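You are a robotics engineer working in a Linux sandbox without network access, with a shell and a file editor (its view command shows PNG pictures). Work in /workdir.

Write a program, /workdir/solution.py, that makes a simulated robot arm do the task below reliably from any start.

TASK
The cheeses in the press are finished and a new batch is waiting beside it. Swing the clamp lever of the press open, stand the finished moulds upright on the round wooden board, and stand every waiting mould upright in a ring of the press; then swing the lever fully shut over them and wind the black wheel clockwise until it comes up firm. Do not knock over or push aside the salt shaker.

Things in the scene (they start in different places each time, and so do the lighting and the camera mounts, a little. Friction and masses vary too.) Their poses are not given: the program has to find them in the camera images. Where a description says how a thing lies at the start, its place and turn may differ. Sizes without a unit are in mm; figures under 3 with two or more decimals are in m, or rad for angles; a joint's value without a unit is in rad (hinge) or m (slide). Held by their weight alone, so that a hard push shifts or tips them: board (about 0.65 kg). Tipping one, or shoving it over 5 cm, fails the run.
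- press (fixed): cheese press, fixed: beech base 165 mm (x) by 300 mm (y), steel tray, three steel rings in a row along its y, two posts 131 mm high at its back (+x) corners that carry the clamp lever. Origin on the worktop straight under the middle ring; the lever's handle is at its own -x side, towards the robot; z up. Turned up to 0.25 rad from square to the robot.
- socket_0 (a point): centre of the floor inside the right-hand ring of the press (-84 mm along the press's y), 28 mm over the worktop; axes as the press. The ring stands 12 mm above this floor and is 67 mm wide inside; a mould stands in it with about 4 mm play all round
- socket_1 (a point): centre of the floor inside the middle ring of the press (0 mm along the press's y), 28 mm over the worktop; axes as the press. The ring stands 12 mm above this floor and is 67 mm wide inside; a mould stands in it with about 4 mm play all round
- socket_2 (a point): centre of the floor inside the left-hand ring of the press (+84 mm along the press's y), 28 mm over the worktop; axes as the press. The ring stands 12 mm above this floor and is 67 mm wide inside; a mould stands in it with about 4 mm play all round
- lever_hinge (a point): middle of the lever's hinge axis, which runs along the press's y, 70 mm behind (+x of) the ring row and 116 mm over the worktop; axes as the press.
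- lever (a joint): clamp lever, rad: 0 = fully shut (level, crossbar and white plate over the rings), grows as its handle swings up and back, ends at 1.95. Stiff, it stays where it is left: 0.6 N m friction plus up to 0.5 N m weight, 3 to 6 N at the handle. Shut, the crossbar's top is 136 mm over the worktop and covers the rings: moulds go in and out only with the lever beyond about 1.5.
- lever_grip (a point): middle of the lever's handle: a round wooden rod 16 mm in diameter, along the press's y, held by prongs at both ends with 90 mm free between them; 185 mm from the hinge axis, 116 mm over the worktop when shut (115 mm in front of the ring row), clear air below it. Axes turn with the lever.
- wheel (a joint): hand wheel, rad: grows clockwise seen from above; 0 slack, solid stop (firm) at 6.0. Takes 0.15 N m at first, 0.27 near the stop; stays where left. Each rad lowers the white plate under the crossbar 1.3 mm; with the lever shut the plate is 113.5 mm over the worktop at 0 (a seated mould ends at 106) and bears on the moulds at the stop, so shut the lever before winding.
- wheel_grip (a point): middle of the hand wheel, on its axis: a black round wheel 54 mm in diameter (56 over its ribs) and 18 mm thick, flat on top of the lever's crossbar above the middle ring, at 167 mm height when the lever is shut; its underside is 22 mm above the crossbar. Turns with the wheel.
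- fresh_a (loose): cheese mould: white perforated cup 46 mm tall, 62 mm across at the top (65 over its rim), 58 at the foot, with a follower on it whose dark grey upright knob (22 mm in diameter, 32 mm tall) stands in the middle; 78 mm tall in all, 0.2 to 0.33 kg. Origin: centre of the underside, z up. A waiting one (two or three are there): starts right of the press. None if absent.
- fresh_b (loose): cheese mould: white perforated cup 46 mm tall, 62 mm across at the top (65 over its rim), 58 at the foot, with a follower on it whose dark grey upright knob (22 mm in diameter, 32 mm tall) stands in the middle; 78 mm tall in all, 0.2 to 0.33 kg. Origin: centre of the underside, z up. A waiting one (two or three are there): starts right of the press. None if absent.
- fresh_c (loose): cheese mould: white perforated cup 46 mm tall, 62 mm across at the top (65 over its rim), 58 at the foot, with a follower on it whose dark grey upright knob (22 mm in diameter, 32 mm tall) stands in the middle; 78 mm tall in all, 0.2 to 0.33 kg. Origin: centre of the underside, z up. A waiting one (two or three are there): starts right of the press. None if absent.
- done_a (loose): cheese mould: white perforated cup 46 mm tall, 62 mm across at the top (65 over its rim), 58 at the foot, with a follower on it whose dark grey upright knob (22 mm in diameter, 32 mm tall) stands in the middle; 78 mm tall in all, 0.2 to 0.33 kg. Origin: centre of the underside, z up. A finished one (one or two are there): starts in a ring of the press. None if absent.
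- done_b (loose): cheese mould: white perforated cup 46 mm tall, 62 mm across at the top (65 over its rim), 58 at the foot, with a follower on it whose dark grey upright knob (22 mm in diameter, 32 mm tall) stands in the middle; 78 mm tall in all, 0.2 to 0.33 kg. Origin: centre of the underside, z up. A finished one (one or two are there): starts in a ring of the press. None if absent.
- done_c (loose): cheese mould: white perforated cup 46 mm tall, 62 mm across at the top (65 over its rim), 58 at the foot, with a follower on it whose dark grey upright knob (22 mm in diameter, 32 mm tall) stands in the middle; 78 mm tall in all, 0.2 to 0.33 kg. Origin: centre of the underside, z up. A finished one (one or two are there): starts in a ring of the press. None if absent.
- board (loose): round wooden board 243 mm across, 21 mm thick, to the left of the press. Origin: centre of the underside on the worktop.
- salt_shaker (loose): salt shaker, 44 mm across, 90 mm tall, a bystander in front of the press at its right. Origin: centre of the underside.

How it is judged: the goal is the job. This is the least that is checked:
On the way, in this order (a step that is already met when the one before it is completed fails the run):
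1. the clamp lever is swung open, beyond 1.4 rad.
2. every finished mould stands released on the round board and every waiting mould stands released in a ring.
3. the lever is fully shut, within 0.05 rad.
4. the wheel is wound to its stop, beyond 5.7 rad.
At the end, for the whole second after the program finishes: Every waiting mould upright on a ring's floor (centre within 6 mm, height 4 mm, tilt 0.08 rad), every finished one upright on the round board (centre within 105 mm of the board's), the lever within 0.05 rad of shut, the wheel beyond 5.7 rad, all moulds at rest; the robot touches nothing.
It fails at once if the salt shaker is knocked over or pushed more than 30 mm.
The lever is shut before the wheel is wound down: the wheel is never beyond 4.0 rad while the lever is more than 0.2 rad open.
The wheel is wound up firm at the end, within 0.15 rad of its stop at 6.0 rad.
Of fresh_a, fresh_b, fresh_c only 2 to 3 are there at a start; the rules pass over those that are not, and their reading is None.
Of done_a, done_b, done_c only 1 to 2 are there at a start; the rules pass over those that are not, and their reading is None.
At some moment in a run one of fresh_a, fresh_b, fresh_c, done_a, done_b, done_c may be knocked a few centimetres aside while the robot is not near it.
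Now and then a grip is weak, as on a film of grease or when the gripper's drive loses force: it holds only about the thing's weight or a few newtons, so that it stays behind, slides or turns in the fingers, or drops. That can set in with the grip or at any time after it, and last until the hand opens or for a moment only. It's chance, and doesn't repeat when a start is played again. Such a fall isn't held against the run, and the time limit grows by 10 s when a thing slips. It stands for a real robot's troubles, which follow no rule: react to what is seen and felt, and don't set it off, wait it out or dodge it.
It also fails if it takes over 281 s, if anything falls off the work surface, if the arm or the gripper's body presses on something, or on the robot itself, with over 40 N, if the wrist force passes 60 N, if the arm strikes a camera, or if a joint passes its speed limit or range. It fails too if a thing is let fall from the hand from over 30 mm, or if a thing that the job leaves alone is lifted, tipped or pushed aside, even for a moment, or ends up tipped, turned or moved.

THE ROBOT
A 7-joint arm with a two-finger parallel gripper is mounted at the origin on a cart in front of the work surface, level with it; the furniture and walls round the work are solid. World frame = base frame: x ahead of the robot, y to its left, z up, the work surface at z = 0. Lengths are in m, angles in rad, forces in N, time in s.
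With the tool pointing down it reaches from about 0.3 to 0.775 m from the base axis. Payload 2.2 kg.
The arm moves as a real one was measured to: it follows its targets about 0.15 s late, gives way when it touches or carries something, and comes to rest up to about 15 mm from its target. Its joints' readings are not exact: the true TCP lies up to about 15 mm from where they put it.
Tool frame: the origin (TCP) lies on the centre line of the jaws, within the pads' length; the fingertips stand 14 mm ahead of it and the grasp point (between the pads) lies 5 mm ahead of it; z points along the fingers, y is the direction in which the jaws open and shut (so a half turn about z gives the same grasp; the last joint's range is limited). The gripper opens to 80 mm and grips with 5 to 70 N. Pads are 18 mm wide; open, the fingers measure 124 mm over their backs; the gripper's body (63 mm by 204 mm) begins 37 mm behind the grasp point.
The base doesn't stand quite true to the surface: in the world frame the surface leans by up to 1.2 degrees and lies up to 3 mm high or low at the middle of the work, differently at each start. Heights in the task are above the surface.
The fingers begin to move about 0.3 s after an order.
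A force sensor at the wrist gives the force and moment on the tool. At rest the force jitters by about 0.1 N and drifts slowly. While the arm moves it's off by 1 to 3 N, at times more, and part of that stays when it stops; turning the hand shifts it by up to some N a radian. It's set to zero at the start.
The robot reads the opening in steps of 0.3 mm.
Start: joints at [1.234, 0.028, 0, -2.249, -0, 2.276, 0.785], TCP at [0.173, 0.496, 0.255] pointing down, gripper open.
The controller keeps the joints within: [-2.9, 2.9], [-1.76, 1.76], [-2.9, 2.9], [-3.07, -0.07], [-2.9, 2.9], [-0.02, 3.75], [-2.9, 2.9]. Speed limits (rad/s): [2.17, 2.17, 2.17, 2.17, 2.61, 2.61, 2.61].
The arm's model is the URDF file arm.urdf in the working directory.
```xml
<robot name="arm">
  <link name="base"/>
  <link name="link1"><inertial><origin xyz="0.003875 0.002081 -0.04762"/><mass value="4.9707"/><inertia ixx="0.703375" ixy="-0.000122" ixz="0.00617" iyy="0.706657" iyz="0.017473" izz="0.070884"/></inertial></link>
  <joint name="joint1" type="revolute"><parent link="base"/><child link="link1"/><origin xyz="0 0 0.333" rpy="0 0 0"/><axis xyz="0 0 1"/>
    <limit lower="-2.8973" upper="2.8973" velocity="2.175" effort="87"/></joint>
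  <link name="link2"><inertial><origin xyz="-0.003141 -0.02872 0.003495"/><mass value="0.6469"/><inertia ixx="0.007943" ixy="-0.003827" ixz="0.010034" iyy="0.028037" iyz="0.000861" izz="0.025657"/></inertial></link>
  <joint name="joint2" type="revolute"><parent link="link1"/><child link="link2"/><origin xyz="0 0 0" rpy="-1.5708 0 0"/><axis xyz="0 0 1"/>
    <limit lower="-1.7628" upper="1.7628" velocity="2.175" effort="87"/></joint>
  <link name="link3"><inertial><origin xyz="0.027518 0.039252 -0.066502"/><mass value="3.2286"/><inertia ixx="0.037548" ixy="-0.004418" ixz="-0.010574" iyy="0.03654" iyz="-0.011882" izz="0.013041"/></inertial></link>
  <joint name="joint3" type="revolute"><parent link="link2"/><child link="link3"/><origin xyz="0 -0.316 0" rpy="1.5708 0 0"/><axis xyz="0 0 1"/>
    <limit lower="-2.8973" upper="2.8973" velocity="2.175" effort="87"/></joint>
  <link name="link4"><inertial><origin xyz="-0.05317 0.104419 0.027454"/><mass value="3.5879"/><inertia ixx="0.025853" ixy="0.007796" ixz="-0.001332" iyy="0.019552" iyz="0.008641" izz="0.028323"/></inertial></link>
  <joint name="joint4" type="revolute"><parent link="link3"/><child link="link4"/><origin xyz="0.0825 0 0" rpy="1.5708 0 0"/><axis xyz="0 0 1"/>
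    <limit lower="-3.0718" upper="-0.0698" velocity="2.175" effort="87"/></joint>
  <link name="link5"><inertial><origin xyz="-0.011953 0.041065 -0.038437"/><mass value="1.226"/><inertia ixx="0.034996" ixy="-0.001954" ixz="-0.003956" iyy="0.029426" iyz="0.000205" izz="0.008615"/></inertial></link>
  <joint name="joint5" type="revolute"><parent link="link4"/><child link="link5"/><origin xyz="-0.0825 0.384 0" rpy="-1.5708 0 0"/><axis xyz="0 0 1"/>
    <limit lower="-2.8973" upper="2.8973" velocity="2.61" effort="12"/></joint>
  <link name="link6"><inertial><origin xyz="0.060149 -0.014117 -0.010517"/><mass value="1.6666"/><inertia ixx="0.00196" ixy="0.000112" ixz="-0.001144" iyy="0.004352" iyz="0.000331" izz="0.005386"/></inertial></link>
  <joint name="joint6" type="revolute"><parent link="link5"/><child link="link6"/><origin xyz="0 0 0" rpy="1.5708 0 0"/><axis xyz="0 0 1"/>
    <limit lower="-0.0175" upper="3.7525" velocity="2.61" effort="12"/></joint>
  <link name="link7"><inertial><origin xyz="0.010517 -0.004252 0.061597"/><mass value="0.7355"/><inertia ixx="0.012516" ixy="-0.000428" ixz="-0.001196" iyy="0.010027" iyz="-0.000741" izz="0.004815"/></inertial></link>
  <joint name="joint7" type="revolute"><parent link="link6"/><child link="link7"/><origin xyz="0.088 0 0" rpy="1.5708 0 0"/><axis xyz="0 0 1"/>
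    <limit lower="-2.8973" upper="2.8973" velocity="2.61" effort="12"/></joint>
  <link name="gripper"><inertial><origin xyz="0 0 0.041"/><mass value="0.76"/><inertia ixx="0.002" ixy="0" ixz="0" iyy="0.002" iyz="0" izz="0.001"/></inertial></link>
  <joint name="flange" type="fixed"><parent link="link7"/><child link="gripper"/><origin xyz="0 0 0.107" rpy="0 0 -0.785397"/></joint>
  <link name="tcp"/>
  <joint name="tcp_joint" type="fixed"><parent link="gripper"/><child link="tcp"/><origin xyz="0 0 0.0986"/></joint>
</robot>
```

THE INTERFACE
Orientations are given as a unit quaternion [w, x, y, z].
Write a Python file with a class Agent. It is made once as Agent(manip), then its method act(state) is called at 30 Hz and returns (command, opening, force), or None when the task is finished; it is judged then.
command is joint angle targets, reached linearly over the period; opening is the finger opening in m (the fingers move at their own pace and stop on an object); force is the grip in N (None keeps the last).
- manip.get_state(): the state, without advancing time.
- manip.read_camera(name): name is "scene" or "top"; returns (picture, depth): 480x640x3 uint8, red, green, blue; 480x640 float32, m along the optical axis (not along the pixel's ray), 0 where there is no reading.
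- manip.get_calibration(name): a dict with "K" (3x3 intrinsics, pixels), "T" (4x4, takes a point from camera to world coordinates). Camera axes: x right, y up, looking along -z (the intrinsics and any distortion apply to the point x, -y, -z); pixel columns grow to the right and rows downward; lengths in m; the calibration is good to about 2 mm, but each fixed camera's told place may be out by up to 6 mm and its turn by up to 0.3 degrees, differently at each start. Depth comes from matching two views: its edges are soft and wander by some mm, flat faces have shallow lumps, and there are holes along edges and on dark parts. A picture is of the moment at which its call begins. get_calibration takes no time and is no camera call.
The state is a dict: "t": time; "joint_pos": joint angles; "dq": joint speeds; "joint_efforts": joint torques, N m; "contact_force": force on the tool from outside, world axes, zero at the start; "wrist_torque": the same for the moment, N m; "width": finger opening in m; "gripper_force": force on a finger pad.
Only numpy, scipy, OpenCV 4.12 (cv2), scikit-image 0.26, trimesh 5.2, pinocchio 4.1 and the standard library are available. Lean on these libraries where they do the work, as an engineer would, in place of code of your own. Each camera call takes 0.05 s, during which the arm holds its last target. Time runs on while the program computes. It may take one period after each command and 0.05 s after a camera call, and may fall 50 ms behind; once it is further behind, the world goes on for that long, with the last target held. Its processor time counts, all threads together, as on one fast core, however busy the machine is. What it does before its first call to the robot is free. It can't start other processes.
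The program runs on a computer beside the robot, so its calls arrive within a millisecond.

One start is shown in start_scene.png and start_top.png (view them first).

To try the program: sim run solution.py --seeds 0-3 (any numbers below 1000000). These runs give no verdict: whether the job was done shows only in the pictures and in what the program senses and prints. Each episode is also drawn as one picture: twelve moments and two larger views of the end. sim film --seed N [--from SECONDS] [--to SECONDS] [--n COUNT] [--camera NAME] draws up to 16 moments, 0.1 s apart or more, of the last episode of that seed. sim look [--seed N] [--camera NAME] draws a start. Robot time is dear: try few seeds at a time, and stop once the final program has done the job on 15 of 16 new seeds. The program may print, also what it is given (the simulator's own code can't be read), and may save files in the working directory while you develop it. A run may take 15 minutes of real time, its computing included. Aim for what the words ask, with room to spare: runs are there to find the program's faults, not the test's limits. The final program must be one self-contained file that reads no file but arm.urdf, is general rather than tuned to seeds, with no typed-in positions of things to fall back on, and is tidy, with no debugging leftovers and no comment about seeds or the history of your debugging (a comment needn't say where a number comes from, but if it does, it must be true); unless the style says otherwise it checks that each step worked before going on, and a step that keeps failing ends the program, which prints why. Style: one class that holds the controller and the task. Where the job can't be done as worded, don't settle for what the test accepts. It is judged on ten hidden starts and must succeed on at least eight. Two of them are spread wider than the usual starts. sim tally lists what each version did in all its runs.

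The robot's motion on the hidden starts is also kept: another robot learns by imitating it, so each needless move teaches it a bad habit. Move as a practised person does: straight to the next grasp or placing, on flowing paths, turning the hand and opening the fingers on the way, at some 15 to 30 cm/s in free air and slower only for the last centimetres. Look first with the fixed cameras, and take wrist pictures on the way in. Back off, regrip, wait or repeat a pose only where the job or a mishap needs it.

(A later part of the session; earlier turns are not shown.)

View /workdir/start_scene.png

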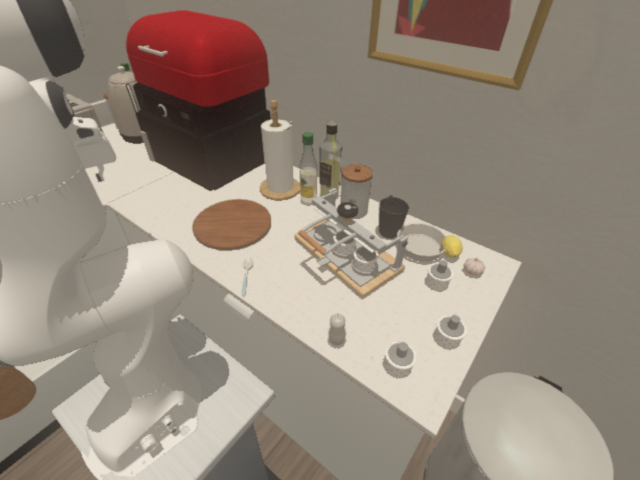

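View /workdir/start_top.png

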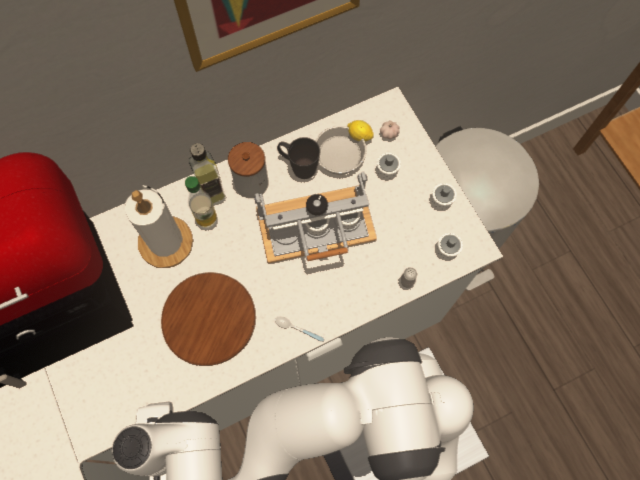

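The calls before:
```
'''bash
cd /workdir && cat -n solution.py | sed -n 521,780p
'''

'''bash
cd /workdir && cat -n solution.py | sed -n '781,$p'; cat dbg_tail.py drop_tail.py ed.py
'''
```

```text
   521	        return np.vstack([self.clutter, self.on_lever(lever, self.lever), self.on_press(fixed)]
   522	                         + [mould.place + shape for mould in self.moulds if mould is not ignored and not mould.missing])
   523	
   524	    def clearance(self, poses, opening, obstacles):
   525	        """Least distance from the hand, and the mould it holds, to the obstacles over some poses."""
   526	        centres = np.array([[0, 0, 0.01], [0, 0, 0.068], [0, -0.045, 0.12], [0, 0, 0.2]])
   527	        halves = np.array([[0.011, opening / 2 + 0.018, 0.024], [0.032, 0.102, 0.036],  # fingers, body
   528	                           [0.038, 0.045, 0.02], [0.047, 0.047, 0.1]])                  # housing, wrist
   529	        least = np.inf
   530	        reach = 0.15 + 0.25 * np.abs(poses[:, 4]).max()
   531	        low, high = poses[:, :3].min(0) - [reach, reach, 0.12], poses[:, :3].max(0) + [reach, reach, 0.4]
   532	        obstacles = obstacles[((obstacles > low) & (obstacles < high)).all(1)]
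   533	        for x, y, z, yaw, lean in poses:
   534	            bearing = np.arctan2(y, x)
   535	            axes = pin.rpy.rpyToMatrix(0, -lean, bearing) @ pin.rpy.rpyToMatrix(0, 0, yaw - bearing)
   536	            local = (obstacles - [x, y, z]) @ axes
   537	            local = local[(np.abs(local[:, 0]) < 0.09) & (np.abs(local[:, 1]) < 0.15)]
   538	            least = (np.abs(local[:, None] - centres) - halves).max(2).min(initial=least)
   539	            if self.held:
   540	                along = local @ self.held_axis
   541	                beside = np.linalg.norm(local - along[:, None] * self.held_axis, axis=1) - RIM_RADIUS
   542	                least = np.max([beside, along, -along - KNOB_GRIP - 0.005], 0).min(initial=least)
   543	        return least
   544	
   545	    @staticmethod
   546	    def rounded(route, spacing):
   547	        """Evenly spaced poses along a route with its corners rounded, and the distance to each."""
   548	        points = np.array(route) * POSE_SCALE
   549	        points = points[np.r_[True, np.linalg.norm(np.diff(points, axis=0), axis=1) > 1e-6]]
   550	        lengths = np.linalg.norm(np.diff(points, axis=0), axis=1)
   551	        pieces, t = [points[:1]], np.linspace(0, 1, 40)[:, None]
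   552	        for i in range(1, len(points) - 1):
   553	            cuts = np.minimum(lengths[i - 1:i + 1] / 2, min(0.08, lengths[i - 1:i + 1].min()))
   554	            before = (points[i - 1] - points[i]) * cuts[0] / lengths[i - 1]
   555	            after = (points[i + 1] - points[i]) * cuts[1] / lengths[i]
   556	            pieces.append(points[i] + (1 - t) ** 2 * before + t ** 2 * after)
   557	        curve = np.vstack(pieces + [points[-1:]])
   558	        along = np.r_[0, np.linalg.norm(np.diff(curve, axis=0), axis=1).cumsum()]
   559	        even = np.linspace(0, max(along[-1], 1e-5), max(5, int(along[-1] / spacing)))
   560	        return np.column_stack([np.interp(even, along, column) for column in curve.T]) / POSE_SCALE, even
   561	
   562	    def follow(self, path, speed=SPEED, creep=0.0, creep_speed=CREEP, looks=(), opening=None,
   563	               until=None, unless=None, shift=None, then=None):
   564	        """Move smoothly through the poses of a path; True if the move was cut short.
   565	
   566	        `until` stops the move at once and `unless` brakes it. The last `creep` metres are slow.
   567	        Pictures are taken at the distances `looks` from the end, and `shift` tells how far the goal
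   568	        has moved. The fingers go to `opening` on the way and, being slow to react, are sent to `then`
   569	        just before the end.
   570	        """
   571	        poses, along = self.rounded([self.target, *path], 0.002)
   572	        step, left = along[1], along[-1] - along
   573	        bend = np.linalg.norm(np.diff(poses * POSE_SCALE, 2, axis=0), axis=1) / step ** 2
   574	        squared = np.r_[0, ACCELERATION / (bend + 1e-9), 0].clip(max=np.where(left < creep, creep_speed, speed) ** 2)
   575	        ramp = 2 * ACCELERATION * along
   576	        speeds = np.sqrt(np.minimum(np.minimum.accumulate(squared - ramp) + ramp,
   577	                                    np.minimum.accumulate((squared + ramp)[::-1])[::-1] - ramp).clip(0))
   578	        times = np.r_[0, np.cumsum(2 * step / (speeds[1:] + speeds[:-1]))]
   579	        if opening is not None:
   580	            self.opening = opening
   581	        looks, looking, moved = list(looks), iter(()), np.zeros(5)
   582	        time, rate, clock = 0.0, 1.0, self.now()
   583	        while time < times[-1] + EASING[-1] / 2:
   584	            remaining = np.interp(time - EASING.mean(), times, left)
   585	            if looks and remaining < looks[0]:
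   586	                looks, looking = [mark for mark in looks if mark < remaining - 0.02], self.look()
   587	            next(looking, None)
   588	            if rate < 1 or (unless and unless()):
   589	                rate -= 4 * PERIOD
   590	            elif shift:
   591	                moved[:3] += 0.2 * (shift() - moved[:3])
   592	            if then is not None and rate == 1 and time > times[-1] - 0.12:
   593	                self.opening = then
   594	            if rate < 0 or (until and until()):
   595	                return True
   596	            time, clock = time + rate * np.clip(self.now() - clock, PERIOD, 0.09), self.now()
   597	            self.target = np.array([np.interp(time - EASING, times, column).mean() for column in poses.T]) + moved
   598	            yield
   599	        return rate < 1
   600	
   601	    def wait(self, seconds, until=None):
   602	        for _ in range(round(seconds / PERIOD)):
   603	            if until and until():
   604	                return True
   605	            yield
   606	        return False
   607	
   608	    def relax(self, axes=1):
   609	        """Stop pressing: bring the target most of the way back to where the hand is."""
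   610	        step = 0.2 * axes * (self.hand_pose() - self.target)
   611	        for _ in range(3):
   612	            self.target = self.target + step
   613	            yield
   614	
   615	    # ---------------------------------------------------------------- arm
   616	
   617	    def now(self):
   618	        return self.manip.get_state()["t"]
   619	
   620	    def wrench(self, ticks=6):
   621	        return np.mean(list(self.wrenches)[-ticks:], 0)
   622	
   623	    def bumped(self):
   624	        """Whether something has just pushed the hand upwards."""
   625	        return self.wrench(2)[2] - self.wrenches[0][2] > 10
   626	
   627	    def tool(self, joints, errors):
   628	        """The tool's frame in the work frame, and its twist per unit of each error."""
   629	        jacobian = pin.computeFrameJacobian(self.model, self.data, joints + errors[:7], self.tcp, pin.LOCAL_WORLD_ALIGNED)
   630	        eye = self.cameras["scene"].T[:3, 3]
   631	        turn = pin.exp3(errors[10:])
   632	        frame = (pin.SE3(turn, errors[7:10] + eye - turn @ eye) * pin.SE3(self.level)
   633	                 * pin.updateFramePlacement(self.model, self.data, self.tcp))
   634	        mount = np.eye(6)
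   635	        mount[:3, 3:] = pin.skew(eye - frame.translation)
   636	        return frame, np.hstack([jacobian, mount])
   637	
   638	    def pose_of(self, joints):
   639	        frame, twists = self.tool(joints, self.errors_used)
   640	        angles = ANGLE_ROWS @ joints + [np.pi / 4, 0, 0, 0]
   641	        return np.r_[frame.translation, angles], np.vstack([twists[:3, :7], ANGLE_ROWS])
   642	
   643	    def hand_pose(self):
   644	        return self.pose_of(self.state["joint_pos"])[0][:5]
   645	
   646	    def servo(self):
   647	        """Joint targets that make the soft, sticky arm follow the target pose."""
   648	        before = self.targets[-1]
   649	        elapsed = max(self.now() - before[0], PERIOD)
   650	        self.targets.append(np.r_[before[0] + elapsed, self.target])
   651	        times, *columns = np.transpose(self.targets)
   652	        due = np.array([np.interp(self.state["t"] - LAG, times, column) for column in columns])
   653	        lagging = due - self.hand_pose()
   654	        if not self.touching:
   655	            self.errors_used += 0.25 * (self.errors - self.errors_used)
   656	            pace = np.linalg.norm((self.target - due) * POSE_SCALE) / LAG
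   657	            limit = 0.012 / POSE_SCALE
   658	            self.trim = np.clip(self.trim + 1.2 * PERIOD * lagging / (1 + (pace / 0.15) ** 2), -limit, limit)
   659	        for _ in range(2):
   660	            pose, jacobian = self.pose_of(self.joints)
   661	            inverse = np.linalg.solve(jacobian.T @ jacobian + 1e-5 * np.eye(7), jacobian.T)
   662	            self.joints = self.in_range(self.joints + inverse @ (np.r_[self.target + self.trim, 0, 0] - pose))
   663	
   664	        speeds = inverse[:, :5] @ (self.target - before[1:]) / elapsed
   665	        self.accelerations += 0.6 * (np.clip((speeds - self.speeds) / elapsed, -6, 6) - self.accelerations)
   666	        self.speeds = speeds
   667	        behind = inverse @ np.r_[lagging, -ANGLE_ROWS[2:] @ self.state["joint_pos"]] * (not self.touching)
   668	        flange = pin.computeFrameJacobian(self.model, self.data, self.joints, self.flange, pin.LOCAL_WORLD_ALIGNED)
   669	        stiffness = np.diag(JOINT_STIFFNESS) + flange.T * FLANGE_STIFFNESS @ flange
   670	        damping = np.diag(JOINT_DAMPING) + flange.T * FLANGE_DAMPING @ flange
   671	        mass = EXTRA_MASS + (MOULD_MASS if self.held else 0)
   672	        torques = (pin.rnea(self.model, self.data, self.joints, speeds, self.accelerations) + damping @ speeds
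   673	                   + JOINT_FRICTION * np.tanh((speeds + 1.5 * behind) / 0.02)
   674	                   + ROTOR_INERTIA * self.accelerations
   675	                   + mass * flange[:3].T @ (flange[:3] @ self.accelerations + [0, 0, 9.81]))
   676	        change = self.in_range(self.joints + np.linalg.solve(stiffness, torques)) - self.command
   677	        self.command = self.command + change / max(1, np.max(np.abs(change) / (0.8 * PERIOD * self.model.velocityLimit)))
   678	        return self.command
   679	
   680	    def in_range(self, joints):
   681	        return np.clip(joints, self.model.lowerPositionLimit + 0.04, self.model.upperPositionLimit - 0.04)
   682	
   683	    # ---------------------------------------------------------------- seeing the hand
   684	
   685	    def look(self):
   686	        """Take a scene picture and update the hand's calibration and the moulds' places from it."""
   687	        state = self.manip.get_state()
   688	        view = self.picture("scene")
   689	        self.calibrate(view, state)
   690	        yield
   691	        self.track_moulds(view)
   692	        return view
   693	
   694	    def calibrate(self, view, state):
   695	        """Correct the error estimates from the wrist's dark patch, the body's flank and a pad."""
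   696	        eye, image_axes = view.camera.T[:3, 3], view.camera.T[:3, :2].T
   697	
   698	        def update(point, directions, seen, noise):
   699	            frame, twists = self.tool(state["joint_pos"], self.errors)
   700	            rows = directions @ (twists[:3] - pin.skew(frame.rotation @ point) @ twists[3:])
   701	            miss = directions @ (seen - frame.act(point))
   702	            weight = np.linalg.inv(rows @ self.errors_cov @ rows.T + np.diag(noise) ** 2)
   703	            if miss @ weight @ miss < 20:
   704	                gain = self.errors_cov @ rows.T @ weight
   705	                self.errors = self.errors + gain @ miss
   706	                self.errors_cov = self.errors_cov - gain @ rows @ self.errors_cov
   707	            return self.tool(state["joint_pos"], self.errors)[0]
   708	
   709	        self.errors_cov[7:10, 7:10] += 0.0002 ** 2 * np.eye(3)
   710	        frame = self.tool(state["joint_pos"], self.errors)[0]
   711	        sight = frame.actInv(eye)
   712	        if sight[0] > -0.2 * np.linalg.norm(sight):
   713	            return
   714	        seen = self.find_dark(view, frame, PATCH + self.grid([0], [-0.014, 0.014], [-0.01, 0.01]), 12)
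   715	        if seen is not None:
   716	            along = (seen - eye) / np.linalg.norm(seen - eye)
   717	            gaps = self.depth_gap(view, seen + self.grid([0], [-0.008, 0, 0.008], [-0.005, 0, 0.005]) @ frame.rotation.T)
   718	            if np.isfinite(gaps).sum() > 4:
   719	                seen = seen + (seen - eye) * np.nanmedian(gaps) / self.project(view, seen)[1]
   720	                sideways = np.linalg.svd(along[None])[2][1:]
   721	                frame = update(PATCH, np.vstack([sideways, along]), seen, [0.0008, 0.0008, 0.0035])
   722	        flank = self.grid([FLANK_X], np.linspace(-0.06, 0.06, 13), [-0.064, -0.058, -0.052])
   723	        points = flank @ frame.rotation.T + frame.translation
   724	        gaps = self.depth_gap(view, points)
   725	        if np.mean(np.abs(gaps) < 0.03) > 0.8:
   726	            middle = points.mean(0)
   727	            seen = middle + (middle - eye) * np.nanmedian(gaps) / self.project(view, middle)[1]
   728	            frame = update(flank.mean(0), frame.rotation[:, :1].T, seen, [0.0012])
   729	        if state["width"] > 0.04:
   730	            pad = self.grid([-0.009, 0.009], -np.sign(sight[1]) * (state["width"] / 2 + np.array([0.001, 0.008])), [-0.004, 0.014])
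   731	            seen = self.find_dark(view, frame, pad, 4)
   732	            if seen is not None:
   733	                update(pad.mean(0), np.linalg.svd((seen - eye)[None])[2][1:], seen, [0.0015, 0.0015])
   734	
   735	    def find_dark(self, view, frame, corners, reach):
   736	        """Where the middle of a dark part of the hand is seen, taken at its expected depth, or None."""
   737	        points = corners @ frame.rotation.T + frame.translation
   738	        pixels = self.project(view, points)[0]
   739	        low, high = np.floor(pixels.min(0)).astype(int) - 2, np.ceil(pixels.max(0)).astype(int) + 3
   740	        if (low < reach).any() or (high + reach > view.shade.shape[::-1]).any():
   741	            return None
   742	        template = np.zeros(8 * (high - low)[::-1], np.float32)
   743	        cv2.fillConvexPoly(template, cv2.convexHull(np.round((pixels - low + 0.5) * 8 - 0.5).astype(np.int32)), -1)
   744	        template = cv2.GaussianBlur(cv2.resize(template, tuple(high - low), interpolation=cv2.INTER_AREA), (0, 0), 0.6)
   745	        window = view.shade[low[1] - reach:high[1] + reach, low[0] - reach:high[0] + reach]
   746	        match = cv2.resize(cv2.matchTemplate(window, template, cv2.TM_CCOEFF_NORMED), None, fx=9, fy=9,
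   747	                           interpolation=cv2.INTER_LANCZOS4)
   748	        _, score, _, peak = cv2.minMaxLoc(match)
   749	        middle, depth = self.project(view, points.mean(0))
   750	        return self.unproject(view, middle + (np.array(peak) - 4) / 9 - reach, depth) if score > 0.72 else None
   751	
   752	    # ---------------------------------------------------------------- perception
   753	
   754	    def survey(self):
   755	        """Level both cameras on the worktop and find everything on it."""
   756	        views, presses = {}, {}
   757	        for name in ("top", "scene"):
   758	            calibration = self.manip.get_calibration(name)
   759	            camera = SimpleNamespace(K=np.array(calibration["K"]), T=np.array(calibration["T"]))
   760	            self.cameras[name] = camera
   761	            view = views[name] = self.picture(name)
   762	            self.level = self.levelling(self.cloud(view, 4))
   763	            camera.T = self.level @ camera.T
   764	            presses[name] = self.find_press(view)
   765	        self.press = presses["scene"]
   766	        top = self.cameras["top"]
   767	        top.T[:2, 3] += self.press[:2] - presses["top"][:2]
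   768	        self.board = self.find_board(views["top"])
   769	        self.lever = self.lever_angle(views["scene"])
   770	        self.wheel = self.wheel_angle(views["top"])
   771	
   772	        waiting = []
   773	        for place in self.find_moulds(views["scene"]) + self.find_moulds(views["top"]):
   774	            if place[2] < 0.01 and all(self.distance(place, other) > 0.05 for other in waiting):
   775	                waiting.append(place)
   776	        finished = [s for s in self.on_press(SOCKETS) if self.ring_is_filled(views, s)]
   777	        if not waiting or not finished:
   778	            raise RuntimeError(f"saw {len(waiting)} waiting and {len(finished)} finished moulds")
   779	        self.moulds = [SimpleNamespace(place=place, fresh=fresh, missing=False, tries=0, axis=None)
   780	                       for fresh, places in ((False, finished), (True, waiting[:3])) for place in places]
```

```text
   781	
   782	        points = np.vstack([self.cloud(view, 2) for view in views.values()])
   783	        local = self.in_press(points)
   784	        keep = (points[:, 2] > 0.035) & (points[:, 2] < 0.45) & (points[:, 0] > 0.29)
   785	        keep &= (np.abs(local[:, 0] + 0.02) > 0.135) | (np.abs(local[:, 1]) > 0.175)
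   786	        for mould in self.moulds:
   787	            keep &= self.distance(points, mould.place) > 0.05
   788	        cells, count = np.unique(np.round(points[keep] / 0.01).astype(int), axis=0, return_counts=True)
   789	        self.clutter = cells[count > 1] * 0.01
   790	        self.bare_spots = np.vstack([self.find_bare_spots(views), *waiting, self.board + self.circle(0.075, 24)])
   791	
   792	    @staticmethod
   793	    def levelling(points):
   794	        """The transform that brings the worktop, as seen, to z = 0."""
   795	        points = points[(np.abs(points[:, 2]) < 0.035) & (points[:, 0] > 0.3)]
   796	        middle = np.r_[points[:, :2].mean(0), 0]
   797	        terms = np.c_[points[:, :2] - middle[:2], np.ones(len(points))]
   798	        flat = np.ones(len(points), bool)
   799	        for tolerance in (0.012, 0.008, 0.005, 0.005, 0.005, 0.005):
   800	            plane = np.linalg.lstsq(terms[flat], points[flat, 2], rcond=None)[0]
   801	            flat = np.abs(terms @ plane - points[:, 2]) < tolerance
   802	        turn = pin.exp3(np.array([-plane[1], plane[0], 0]))
   803	        return pin.SE3(turn, middle - turn @ (middle + [0, 0, plane[2]])).homogeneous
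   804	
   805	    def find_press(self, view):
   806	        """(x, y, yaw) of the shut press: roughly from its heights, then from its base's edges."""
   807	        heights, corner = self.height_map(view, 0.24)
   808	        parts = [(self.circle(0.018, 12), 0.175),                                               # wheel
   809	                 (self.grid([-0.012, 0, 0.012], np.r_[-0.13:-0.04:0.01, 0.05:0.135:0.01], [0]), 0.135),   # crossbar
   810	                 (self.grid([-0.07, -0.05], np.r_[-0.14:0.15:0.02], [0]), 0.026)]               # base
   811	        wheels = self.peaks(self.cover(np.abs(heights - 0.177) < 0.016, 0.025), 0.25) * CELL + corner
   812	        nearby = self.grid([-CELL, 0, CELL], [-CELL, 0, CELL], np.arange(-0.45, 0.46, 0.03))
   813	        frames = (np.c_[wheels, np.zeros(len(wheels))][:, None] + nearby).reshape(-1, 3)
   814	        scores = np.zeros(len(frames))
   815	        for points, height in parts:
   816	            cells = np.moveaxis((self.placed(frames, points)[..., :2] - corner) / CELL, -1, 0)
   817	            scores += (np.abs(ndimage.map_coordinates(heights, cells, order=0) - height) < 0.014).mean(1)
   818	        if scores.max(initial=0) < 1.3:
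   819	            raise RuntimeError("cannot find the press")
   820	        rough = frames[scores.argmax()]
   821	
   822	        wood = self.woodiness(view)
   823	        front, side = np.r_[-0.12:-0.02:0.005, 0.02:0.12:0.005], np.arange(-0.055, 0.03, 0.003)
   824	        edges = [(self.grid([-0.060], front, [0.027]), [-0.003, 0, 0]),     # points, step into the wood
   825	                 (self.grid([-0.075], front, [0.016]), [0.003, 0, 0]),
   826	                 (self.grid(side, [-0.130], [0.028]), [0, -0.003, 0]),
   827	                 (self.grid(side, [-0.150], [0.015]), [0, 0.003, 0])]
   828	        inside = np.vstack([points + step for points, step in edges])
   829	        outside = np.vstack([points - step for points, step in edges])
   830	        unit = np.array([0.001, 0.001, 0.01])
   831	
   832	        def misfit(change):
   833	            frame = rough + change * unit
   834	            return (self.sample(view, wood, self.placed(frame, outside))
   835	                    - self.sample(view, wood, self.placed(frame, inside))).mean(-1)
   836	
   837	        changes = self.grid(np.arange(-12, 13, 3.0), np.arange(-12, 13, 4.0), np.arange(-6, 7, 3.0))
   838	        return rough + self.polish(misfit, changes[misfit(changes).argmin()]) * unit
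   839	
   840	    def lever_angle(self, view):
   841	        """The lever's angle: roughly from the depth of its parts, then from the wooden handle."""
   842	        rod = np.linspace(-0.04, 0.04, 9)
   843	        angles = np.arange(-0.03, 1.96, 0.01)
   844	        handle = self.on_lever(HANDLE + self.grid([0], rod, [0]), angles)
   845	        others = self.on_lever(np.vstack([self.grid([-0.09, -0.07, -0.05], [-0.05, 0.05], [0.122]),
   846	                                          self.grid([0], [-0.11, -0.08, 0.08, 0.11], [0.128])]), angles)
   847	        gaps = self.depth_gap(view, np.concatenate([handle, others], 1))
   848	        present = (np.abs(gaps + 0.003) < 0.015).mean(1) - (gaps > 0.04).mean(1)
   849	        across = np.cross(handle - view.camera.T[:3, 3], handle[0, -1] - handle[0, 0])
   850	        across /= np.linalg.norm(across, axis=-1, keepdims=True)
   851	        wood = self.woodiness(view)
   852	        ridge = sum(weight * self.sample(view, wood, handle + offset * across).mean(1)
   853	                    for offset, weight in ((-0.011, -1), (-0.005, 1), (0.005, 1), (0.011, -1)))
   854	        rough = angles[ndimage.gaussian_filter1d(present, 2).argmax()]
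   855	        return angles[np.where(np.abs(angles - rough) < 0.07, ridge, -np.inf).argmax()]
   856	
   857	    def wheel_angle(self, view):
   858	        """The wheel's angle from its white mark, which points along the press's x when slack."""
   859	        angles = np.arange(-0.2, WHEEL_TRAVEL, 0.04)
   860	        spokes = self.placed(self.grid([0], [0], -angles), self.grid(np.arange(0.012, 0.023, 0.002), [0], [0.176]))
   861	        return angles[self.sample(view, view.shade, self.on_lever(spokes, self.lever)).mean(1).argmax()]
   862	
   863	    def find_board(self, view):
   864	        pixels = np.mgrid[:480:2, :640:2][::-1].transpose(1, 2, 0)
   865	        points = self.unproject(view, pixels, view.depth[::2, ::2])
   866	        wooden = (self.woodiness(view)[::2, ::2] > 0.2) & (np.abs(points[..., 2] - 0.015) < 0.02)
   867	        wooden &= (self.in_press(points)[..., 1] > 0.16) & (points[..., 0] > 0.2)
   868	        labels, count = ndimage.label(ndimage.binary_opening(ndimage.binary_fill_holes(wooden), iterations=2))
   869	        if count:
   870	            blob = labels == 1 + np.bincount(labels.ravel())[1:].argmax()
   871	            outline = self.at_height(view, pixels[blob & ~ndimage.binary_erosion(blob)], BOARD_HEIGHT)
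   872	            fit = least_squares(lambda c: self.distance(outline, c) - BOARD_RADIUS, outline[:, :2].mean(0),
   873	                                loss="soft_l1", f_scale=0.004)
   874	            if np.median(np.abs(fit.fun)) < 0.012:
   875	                return np.r_[fit.x, BOARD_HEIGHT]
   876	        raise RuntimeError("cannot find the board")
   877	
   878	    def find_bare_spots(self, views):
   879	        """Places near the robot where both cameras see the worktop flat and evenly light."""
   880	        spots = self.grid(np.arange(0.3, 0.52, 0.025), np.arange(-0.4, 0.41, 0.025), [0])
   881	        patch = self.grid(*[np.arange(-0.054, 0.055, 0.006)] * 2, [0])
   882	        patches = spots[:, None] + patch[np.linalg.norm(patch, axis=1) < 0.056]
   883	        bare = self.floor_under(spots, 0.06) == 0
   884	        for view in views.values():
   885	            bare &= np.mean(np.abs(self.depth_gap(view, patches)) < 0.014, 1) > 0.95
   886	            bare &= np.ptp(self.sample(view, view.shade, patches), axis=1) < 0.14
   887	        return spots[bare]
   888	
   889	    def ring_is_filled(self, views, socket):
   890	        """Whether the front of a mould shows under the shut lever."""
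   891	        front = socket + self.placed((0, 0, self.press[2]), self.grid([-0.03], [-0.008, 0, 0.008], [0.036, 0.042]))
   892	        gaps = np.concatenate([self.depth_gap(view, front) for view in views.values()])
   893	        return np.sum(np.abs(gaps) < 0.018) > np.sum(gaps > 0.022)
   894	
   895	    def find_moulds(self, view):
   896	        """Places of the upright moulds in a view, clearest first."""
   897	        heights, corner = self.height_map(view, 0.11)
   898	        found = []
   899	        for floor in (0.0, SOCKETS[0, 2]):
   900	            likely = self.cover(np.abs(heights - floor - RIM_HEIGHT - 0.008) < 0.018, 0.03) > 0.3
   901	            places = np.c_[corner + np.argwhere(likely) * CELL, np.full(likely.sum(), floor)]
   902	            scores = np.zeros_like(heights)
   903	            scores[likely] = self.rim_score(view, places)
   904	            found += [(scores[tuple(peak)], self.fit_mould(view, np.r_[corner + peak * CELL, floor], 0.003))
   905	                      for peak in self.peaks(scores, 0.35)]
   906	        places = []
   907	        for _, place in sorted(found, key=lambda fit: -fit[0]):
   908	            if place is not None and all(self.distance(place, other) > 0.05 for other in places):
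   909	                places.append(place)
   910	        return places
   911	
   912	    def rim_score(self, view, places):
   913	        """How clearly a white rim round a grey follower shows over each place, up to about 1."""
   914	        sight = view.camera.T[:3, 3] - places
   915	        frames = np.stack([places[..., 0], places[..., 1], np.arctan2(sight[..., 1], sight[..., 0])], -1)
   916	        ways = self.circle(1.0, 32)
   917	        ways = ways[ways[:, 0] > -0.85]                 # the knob hides the far side
   918	        near, weights = ways[:, 0] > 0.3, np.where(ways[:, 0] > -0.3, 1.0, 0.5)
   919	        lift = places[..., None, :] * [0, 0, 1] + [0, 0, RIM_HEIGHT]
   920	        follower, rim, wall = (self.sample(view, view.shade, self.placed(frames, ring) + lift)
   921	                               for ring in (0.024 * ways, 0.030 * ways, 0.036 * ways[near]))
   922	        return (np.tanh((rim - follower) / 0.25) @ weights / weights.sum()
   923	                + 0.15 * np.tanh((rim[..., near] - wall) / 0.4).mean(-1))
   924	
   925	    def fit_mould(self, view, guess, reach):
   926	        """The place of the mould whose rim shows within reach of the guess, or None."""
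   927	        def misfit(shift):
   928	            return -self.rim_score(view, guess + 0.001 * shift @ np.eye(2, 3))
   929	
   930	        steps = np.arange(-reach, reach + 0.001, 0.003) * 1000
   931	        shifts = self.grid(steps, steps)
   932	        shift = shifts[misfit(shifts).argmin()]
   933	        for step in (1.0, 0.3):
   934	            shifts = shift + step * self.grid(range(-2, 3), range(-2, 3))
   935	            shift = shifts[misfit(shifts).argmin()]
   936	        centre = guess + np.r_[0.001 * shift, RIM_HEIGHT]
   937	        pixel, depth = self.project(view, centre)
   938	        sight = view.camera.T[:3, 3] - centre
   939	        ring = self.circle(0.022, 32)
   940	        follower, knob = (-sight[2] / depth * self.depth_gap(view, centre + points)
   941	                          for points in (ring[ring @ sight > 0], self.circle(0.005, 6) + [0, 0, 0.022]))
   942	        follower = follower[np.isfinite(follower)]
   943	        if misfit(shift) > -0.55 or len(follower) < 8 or follower.std() > 0.012:
   944	            return None
   945	        if np.sum(knob < np.median(follower) - 0.022) > 3:
   946	            return None
   947	        floor = guess[2] + np.median(follower) - 0.002
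   948	        for height in (0.0, BOARD_HEIGHT, SOCKETS[0, 2]):
   949	            place = self.at_height(view, pixel, height + RIM_HEIGHT) - [0, 0, RIM_HEIGHT]
   950	            if self.floor_under(place) == height and abs(floor - height) < max(0.007, 0.008 * depth):
   951	                return place
   952	        place = self.at_height(view, pixel, floor + RIM_HEIGHT) - [0, 0, RIM_HEIGHT]
   953	        return place if self.floor_under(place) > BOARD_HEIGHT and 0.028 < floor < 0.046 else None   # on a ring's edge
   954	
   955	    def find_toppled(self, view, near):
   956	        """(place, axis) of a mould that lies or leans, fitted to the unexplained points round a spot."""
   957	        points = self.cloud(view, 1)
   958	        points = points[(points[:, 2] < 0.115) & (points[:, 0] > 0.29) & (self.distance(points, near) < 0.4)]
   959	        points = points[points[:, 2] > np.maximum(self.floor_under(points, 0.02) + 0.02, 0.028)]
   960	        known = np.vstack([self.clutter, self.on_press(self.grid([0.07], [-0.138, 0.138], np.arange(0.04, 0.13, 0.01)))])
   961	        points = points[KDTree(known).query(points)[0] > 0.018]
   962	        for mould in self.moulds:
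   963	            points = points if mould.missing else points[self.distance(points, mould.place) > 0.039]
   964	        crowd = KDTree(points).query_ball_point(points, 0.03, return_length=True)
   965	        if crowd.max(initial=0) < 110:
   966	            return None
   967	        centre = points[crowd.argmax()]
   968	        points = points[self.distance(points, centre) < 0.075]
   969	        centre = np.r_[points[:, :2].mean(0), np.percentile(points[:, 2], 90) - 0.028]
   970	        points = points[::1 + len(points) // 150]
   971	        skin = np.vstack([self.circle(0.026, 8) + [0, 0, z] for z in (-0.022, 0.014)]
   972	                         + [self.circle(0.005, 3) + [0, 0, z] for z in (0.028, 0.036, 0.044)])
   973	
   974	        def poses(change):
   975	            return centre + 0.001 * change[..., :3], Rotation.from_euler("ZY", 0.03 * change[..., 3:]).as_matrix()
   976	
   977	        def misfit(change):
   978	            middle, axes = poses(change)
   979	            local = (points - middle[..., None, :]) @ axes
   980	            radius, height = np.hypot(local[..., 0], local[..., 1]), local[..., 2] + MOULD_MIDDLE
   981	            outside = np.minimum(np.maximum(radius - 0.0305, np.abs(height - 0.023) - 0.023),
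   982	                                 np.maximum(radius - 0.011, np.abs(height - 0.062) - 0.016))
   983	            seen_through = np.nan_to_num(self.depth_gap(view, middle[..., None, :] + skin @ np.swapaxes(axes, -1, -2)))
   984	            knob = middle[..., None, :] + np.array([[0.032], [0.038], [0.044]]) * axes[..., None, :, 2]
   985	            across = np.cross(axes[..., None, :, 2], knob - view.camera.T[:3, 3])
   986	            across /= np.linalg.norm(across, axis=-1, keepdims=True)
   987	            darker = sum(np.tanh(3 * (self.sample(view, view.shade, knob + side * 0.015 * across)
   988	                                      - self.sample(view, view.shade, knob + side * 0.007 * across))) for side in (-1, 1))
   989	            return (np.tanh((outside / 0.007) ** 2).mean(-1) + 0.5 * np.clip(seen_through / 0.02, 0, 1).mean(-1)
   990	                    - 0.05 * darker.mean(-1))
   991	
   992	        fits = []
   993	        for tilt in (0.3, 0.9, 1.55):
   994	            changes = self.grid([-7, 0, 7], [-7, 0, 7], [-8, 0] if tilt < 1 else [0], np.arange(16) * np.pi / 8 / 0.03, [tilt / 0.03])
   995	            fits.append(self.polish(misfit, changes[misfit(changes).argmin()], 4))
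   996	        best = min(fits, key=misfit)
   997	        middle, axes = poses(best)
   998	        return (middle - MOULD_MIDDLE * axes[:, 2], axes[:, 2]) if misfit(best) < 0.33 else None
   999	
  1000	    def floor_under(self, places, border=0.0):
  1001	        """Height of the press's tray, the board or the worktop under places."""
  1002	        x, y, _ = np.moveaxis(self.in_press(places), -1, 0)
  1003	        return np.select([(abs(x - 0.007) < 0.083 + border) & (abs(y) < 0.15 + border),
  1004	                          self.distance(places, self.board) < BOARD_RADIUS + border], [SOCKETS[0, 2], BOARD_HEIGHT], 0.0)
  1005	
  1006	    # ---------------------------------------------------------------- camera geometry
  1007	
  1008	    def picture(self, name):
  1009	        colour, depth = self.manip.read_camera(name)
  1010	        shade = cv2.log(cv2.cvtColor(colour, cv2.COLOR_RGB2GRAY).astype(np.float32) + 10)
  1011	        return SimpleNamespace(camera=self.cameras[name], colour=colour, shade=shade,
  1012	                               depth=np.where(depth > 0, depth, np.float32("nan")))
  1013	
  1014	    @staticmethod
  1015	    def woodiness(view):
  1016	        """How much redder than blue each pixel is, against the tint of the light."""
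  1017	        sparse = view.colour[::8, ::8].reshape(-1, 3)
  1018	        brightness = sparse.min(1)
  1019	        white = np.median(sparse[brightness >= np.percentile(brightness, 88)], 0).astype(np.float32)
  1020	        red, blue = view.colour[..., 0] / white[0], view.colour[..., 2] / white[2]
  1021	        return cv2.GaussianBlur((red - blue) / (red + blue + 0.1), (0, 0), 0.6)
  1022	
  1023	    @staticmethod
  1024	    def project(view, points):
  1025	        """Pixels (column, row) and depths of points."""
  1026	        K, T = view.camera.K, view.camera.T
  1027	        seen = ((points - T[:3, 3]) @ T[:3, :3] * [1, -1, -1]) @ K.T
  1028	        return seen[..., :2] / seen[..., 2:], seen[..., 2]
  1029	
  1030	    @staticmethod
  1031	    def unproject(view, pixels, depth):
  1032	        K, T = view.camera.K, view.camera.T
  1033	        to_ray = T[:3, :3] * [1, -1, -1] @ np.linalg.inv(K)
  1034	        return T[:3, 3] + (pixels @ to_ray[:, :2].T + to_ray[:, 2]) * np.asarray(depth)[..., None]
  1035	
  1036	    def at_height(self, view, pixels, height):
  1037	        eye = view.camera.T[:3, 3]
  1038	        rays = self.unproject(view, pixels, 1.0) - eye
  1039	        return eye + rays * (height - eye[2]) / rays[..., 2:]
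  1040	
  1041	    def sample(self, view, image, points, order=1):
  1042	        pixels = self.project(view, points)[0]
  1043	        return ndimage.map_coordinates(image, [pixels[..., 1], pixels[..., 0]], order=order, mode="nearest")
  1044	
  1045	    def depth_gap(self, view, points):
  1046	        """How far behind each point the seen surface lies: negative if hidden, nan if unknown."""
  1047	        return self.sample(view, view.depth, points, order=0) - self.project(view, points)[1]
  1048	
  1049	    def cloud(self, view, stride):
  1050	        """The seen points within the arm's reach."""
  1051	        pixels = np.mgrid[:480:stride, :640:stride][::-1].reshape(2, -1).T
  1052	        points = self.unproject(view, pixels, view.depth[::stride, ::stride].ravel())
  1053	        return points[(points[:, 0] > 0.2) & (np.hypot(points[:, 0], points[:, 1]) < 0.89) & (points[:, 2] > -0.04)]
  1054	
  1055	    def height_map(self, view, ceiling):
  1056	        """Highest point under a ceiling in each cell, indexed [x, y], and the place of the first cell."""
  1057	        corner = np.array([0.2, -0.9])
  1058	        points = self.cloud(view, 1)
  1059	        points = points[points[:, 2] < ceiling]
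  1060	        heights = np.zeros((round(0.7 / CELL), round(1.8 / CELL)))
  1061	        np.maximum.at(heights, tuple(np.round((points[:, :2] - corner) / CELL).astype(int).T), points[:, 2])
  1062	        return heights, corner
  1063	
  1064	    @staticmethod
  1065	    def cover(layer, radius):
  1066	        """How much of each cell's surroundings a layer covers."""
  1067	        return cv2.GaussianBlur(layer.astype(np.float32), (0, 0), 0.6 * radius / CELL)
  1068	
  1069	    @staticmethod
  1070	    def peaks(scores, least):
  1071	        return np.argwhere((scores > least) & (scores == cv2.dilate(scores, np.ones((7, 7)))))
  1072	
  1073	    # ---------------------------------------------------------------- plain geometry
  1074	
  1075	    @staticmethod
  1076	    def grid(*axes):
  1077	        return np.stack(np.meshgrid(*axes, indexing="ij"), -1).reshape(-1, len(axes))
  1078	
  1079	    @staticmethod
  1080	    def circle(radius, count):
  1081	        angles = np.arange(count) * 2 * np.pi / count
  1082	        return radius * np.c_[np.cos(angles), np.sin(angles), np.zeros(count)]
  1083	
  1084	    @staticmethod
  1085	    def distance(a, b):
  1086	        """Horizontal distance."""
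  1087	        return np.hypot(a[..., 0] - b[..., 0], a[..., 1] - b[..., 1])
  1088	
  1089	    @staticmethod
  1090	    def placed(frames, points):
  1091	        """Points given in one or several frames (x, y, yaw), in the work frame."""
  1092	        x, y, yaw = np.moveaxis(np.asarray(frames, float), -1, 0)
  1093	        if np.ndim(x):
  1094	            x, y, yaw = x[:, None], y[:, None], yaw[:, None]
  1095	        flat = x + 1j * y + (points[..., 0] + 1j * points[..., 1]) * np.exp(1j * yaw)
  1096	        return np.stack([flat.real, flat.imag, np.broadcast_to(points[..., 2], flat.shape)], -1)
  1097	
  1098	    def on_press(self, points):
  1099	        return self.placed(self.press, points)
  1100	
  1101	    def in_press(self, points):
  1102	        return self.placed((0, 0, -self.press[2]), points[..., :3] - np.r_[self.press[:2], 0])
  1103	
  1104	    def on_lever(self, points, angles):
  1105	        """Where points of the shut lever are when it is opened by one or several angles."""
  1106	        x, y, z = np.moveaxis(points - HINGE, -1, 0)
  1107	        swung = np.multiply.outer(np.exp(-1j * np.asarray(angles)), x + 1j * z)
  1108	        return self.on_press(HINGE + np.stack([swung.real, np.broadcast_to(y, swung.shape), swung.imag], -1))
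  1109	
  1110	    @staticmethod
  1111	    def polish(misfit, start, step=1):
  1112	        simplex = start + step * np.vstack([np.zeros(len(start)), np.eye(len(start))])
  1113	        return minimize(misfit, start, method="Nelder-Mead",
  1114	                        options={"initial_simplex": simplex, "xatol": 0.15 * step, "fatol": 1.0}).x

# ---- development wrapper
import pickle, time as _t
np.set_printoptions(linewidth=220,suppress=True,precision=1)
_A=Agent
class _M:
    def __init__(s,m): s.m=m;s.fr=[]
    def get_state(s): return s.m.get_state()
    def get_calibration(s,n): return s.m.get_calibration(n)
    def read_camera(s,n):
        st=s.m.get_state();r=s.m.read_camera(n);a=s.a
        s.fr.append(dict(name=n,st=st,pic=r,held=a.held is not None,lever=a.lever,errors=a.errors.copy(),moulds=[m.place.copy() for m in a.moulds]));return r
def _wrap(name):
    def f(self,*a,**k):
        r=yield from getattr(_A,name)(self,*a,**k)
        x=''
        if name=='plan': return r
        if name=='lower': x=(None if r is None else r*[1,1,1,100,100,100],'rel',(self.hand_pose()-a[1])[:3]*1e3)
        if name=='grip': x=(r,round(self.state['width']*1e3,1),'err',(self.hand_pose()-self.target)*1e3,self.wrench()[:3])
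        if name=='swing_lever': x=round(self.lever,2),self.hand_pose()*1e3
        if name=='wind_wheel': x=self.wheel
        if name=='put_down': x=self.in_press(a[0].place)*1e3
        if name=='arrange_moulds': x=[self.in_press(m.place)*1e3 if m.fresh else (m.place-self.board)*1e3 for m in self.moulds]
        self.note(name,x);return r
    return f
class Agent(_A):
    def __init__(s,m):
        super().__init__(_M(m));s.manip.a=s;s.log=[]
    def note(s,*x): print('%.1f'%s.state['t'],*[str(y).replace('array','').replace('np.','') for y in x])
    def act(s,st):
        try: r=super().act(st)
        except Exception:
            import traceback;traceback.print_exc();r=None
        if r is None:
            k='data/r%.4f'%s.manip.get_calibration('top')['T'][0][3];print(k,len(s.manip.fr),'pictures; errors',s.errors*1e3)
            pickle.dump(dict(log=s.log,n=len(s.manip.fr),**{c+'_cal':s.manip.get_calibration(c) for c in('top','scene')}),open(k+'.pkl','wb'))
            for i,f in enumerate(s.manip.fr):pickle.dump(f,open(k+'_%02d.pkl'%i,'wb'))
        else: s.log.append(dict(st=st,target=s.target.copy(),pose=s.hand_pose(),trim=s.trim.copy(),touch=s.touching,cmd=r[0].copy(),op=r[1]))
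        return r
for _n in('plan','lower','grip','swing_lever','put_down','wind_wheel','arrange_moulds'): setattr(Agent,_n,_wrap(_n))
_pd=Agent.put_down
def _put(a,mould):
    if not hasattr(a,'n'): a.n=0;a.rng=np.random.default_rng(int(a.press[0]*1e6))
    if hasattr(mould,'dropped') or a.state['t']>170: return (yield from _pd(a,mould))
    mould.dropped=1;y0=a.in_press(a.target)[1];y1=a.in_press(a.home_for(mould))[1];y=a.rng.uniform(max(y0,-.28),y1-.03);k=0
    for _ in _pd(a,mould):
        if k or a.in_press(a.target)[1]>y:
            k+=1
            if k<8: a.opening=.04 if k<7 else 0
        yield
Agent.put_down=_put
s=open('/workdir/solution.py').read()
def between(a,b,new):
    global s
    i=s.index(a);j=s.index(b,i);s=s[:i]+new+s[j:]
def rep(a,b):
    global s
    assert s.count(a)==1,(s.count(a),a);s=s.replace(a,b)
def save(): open('/workdir/solution.py','w').write(s)
```

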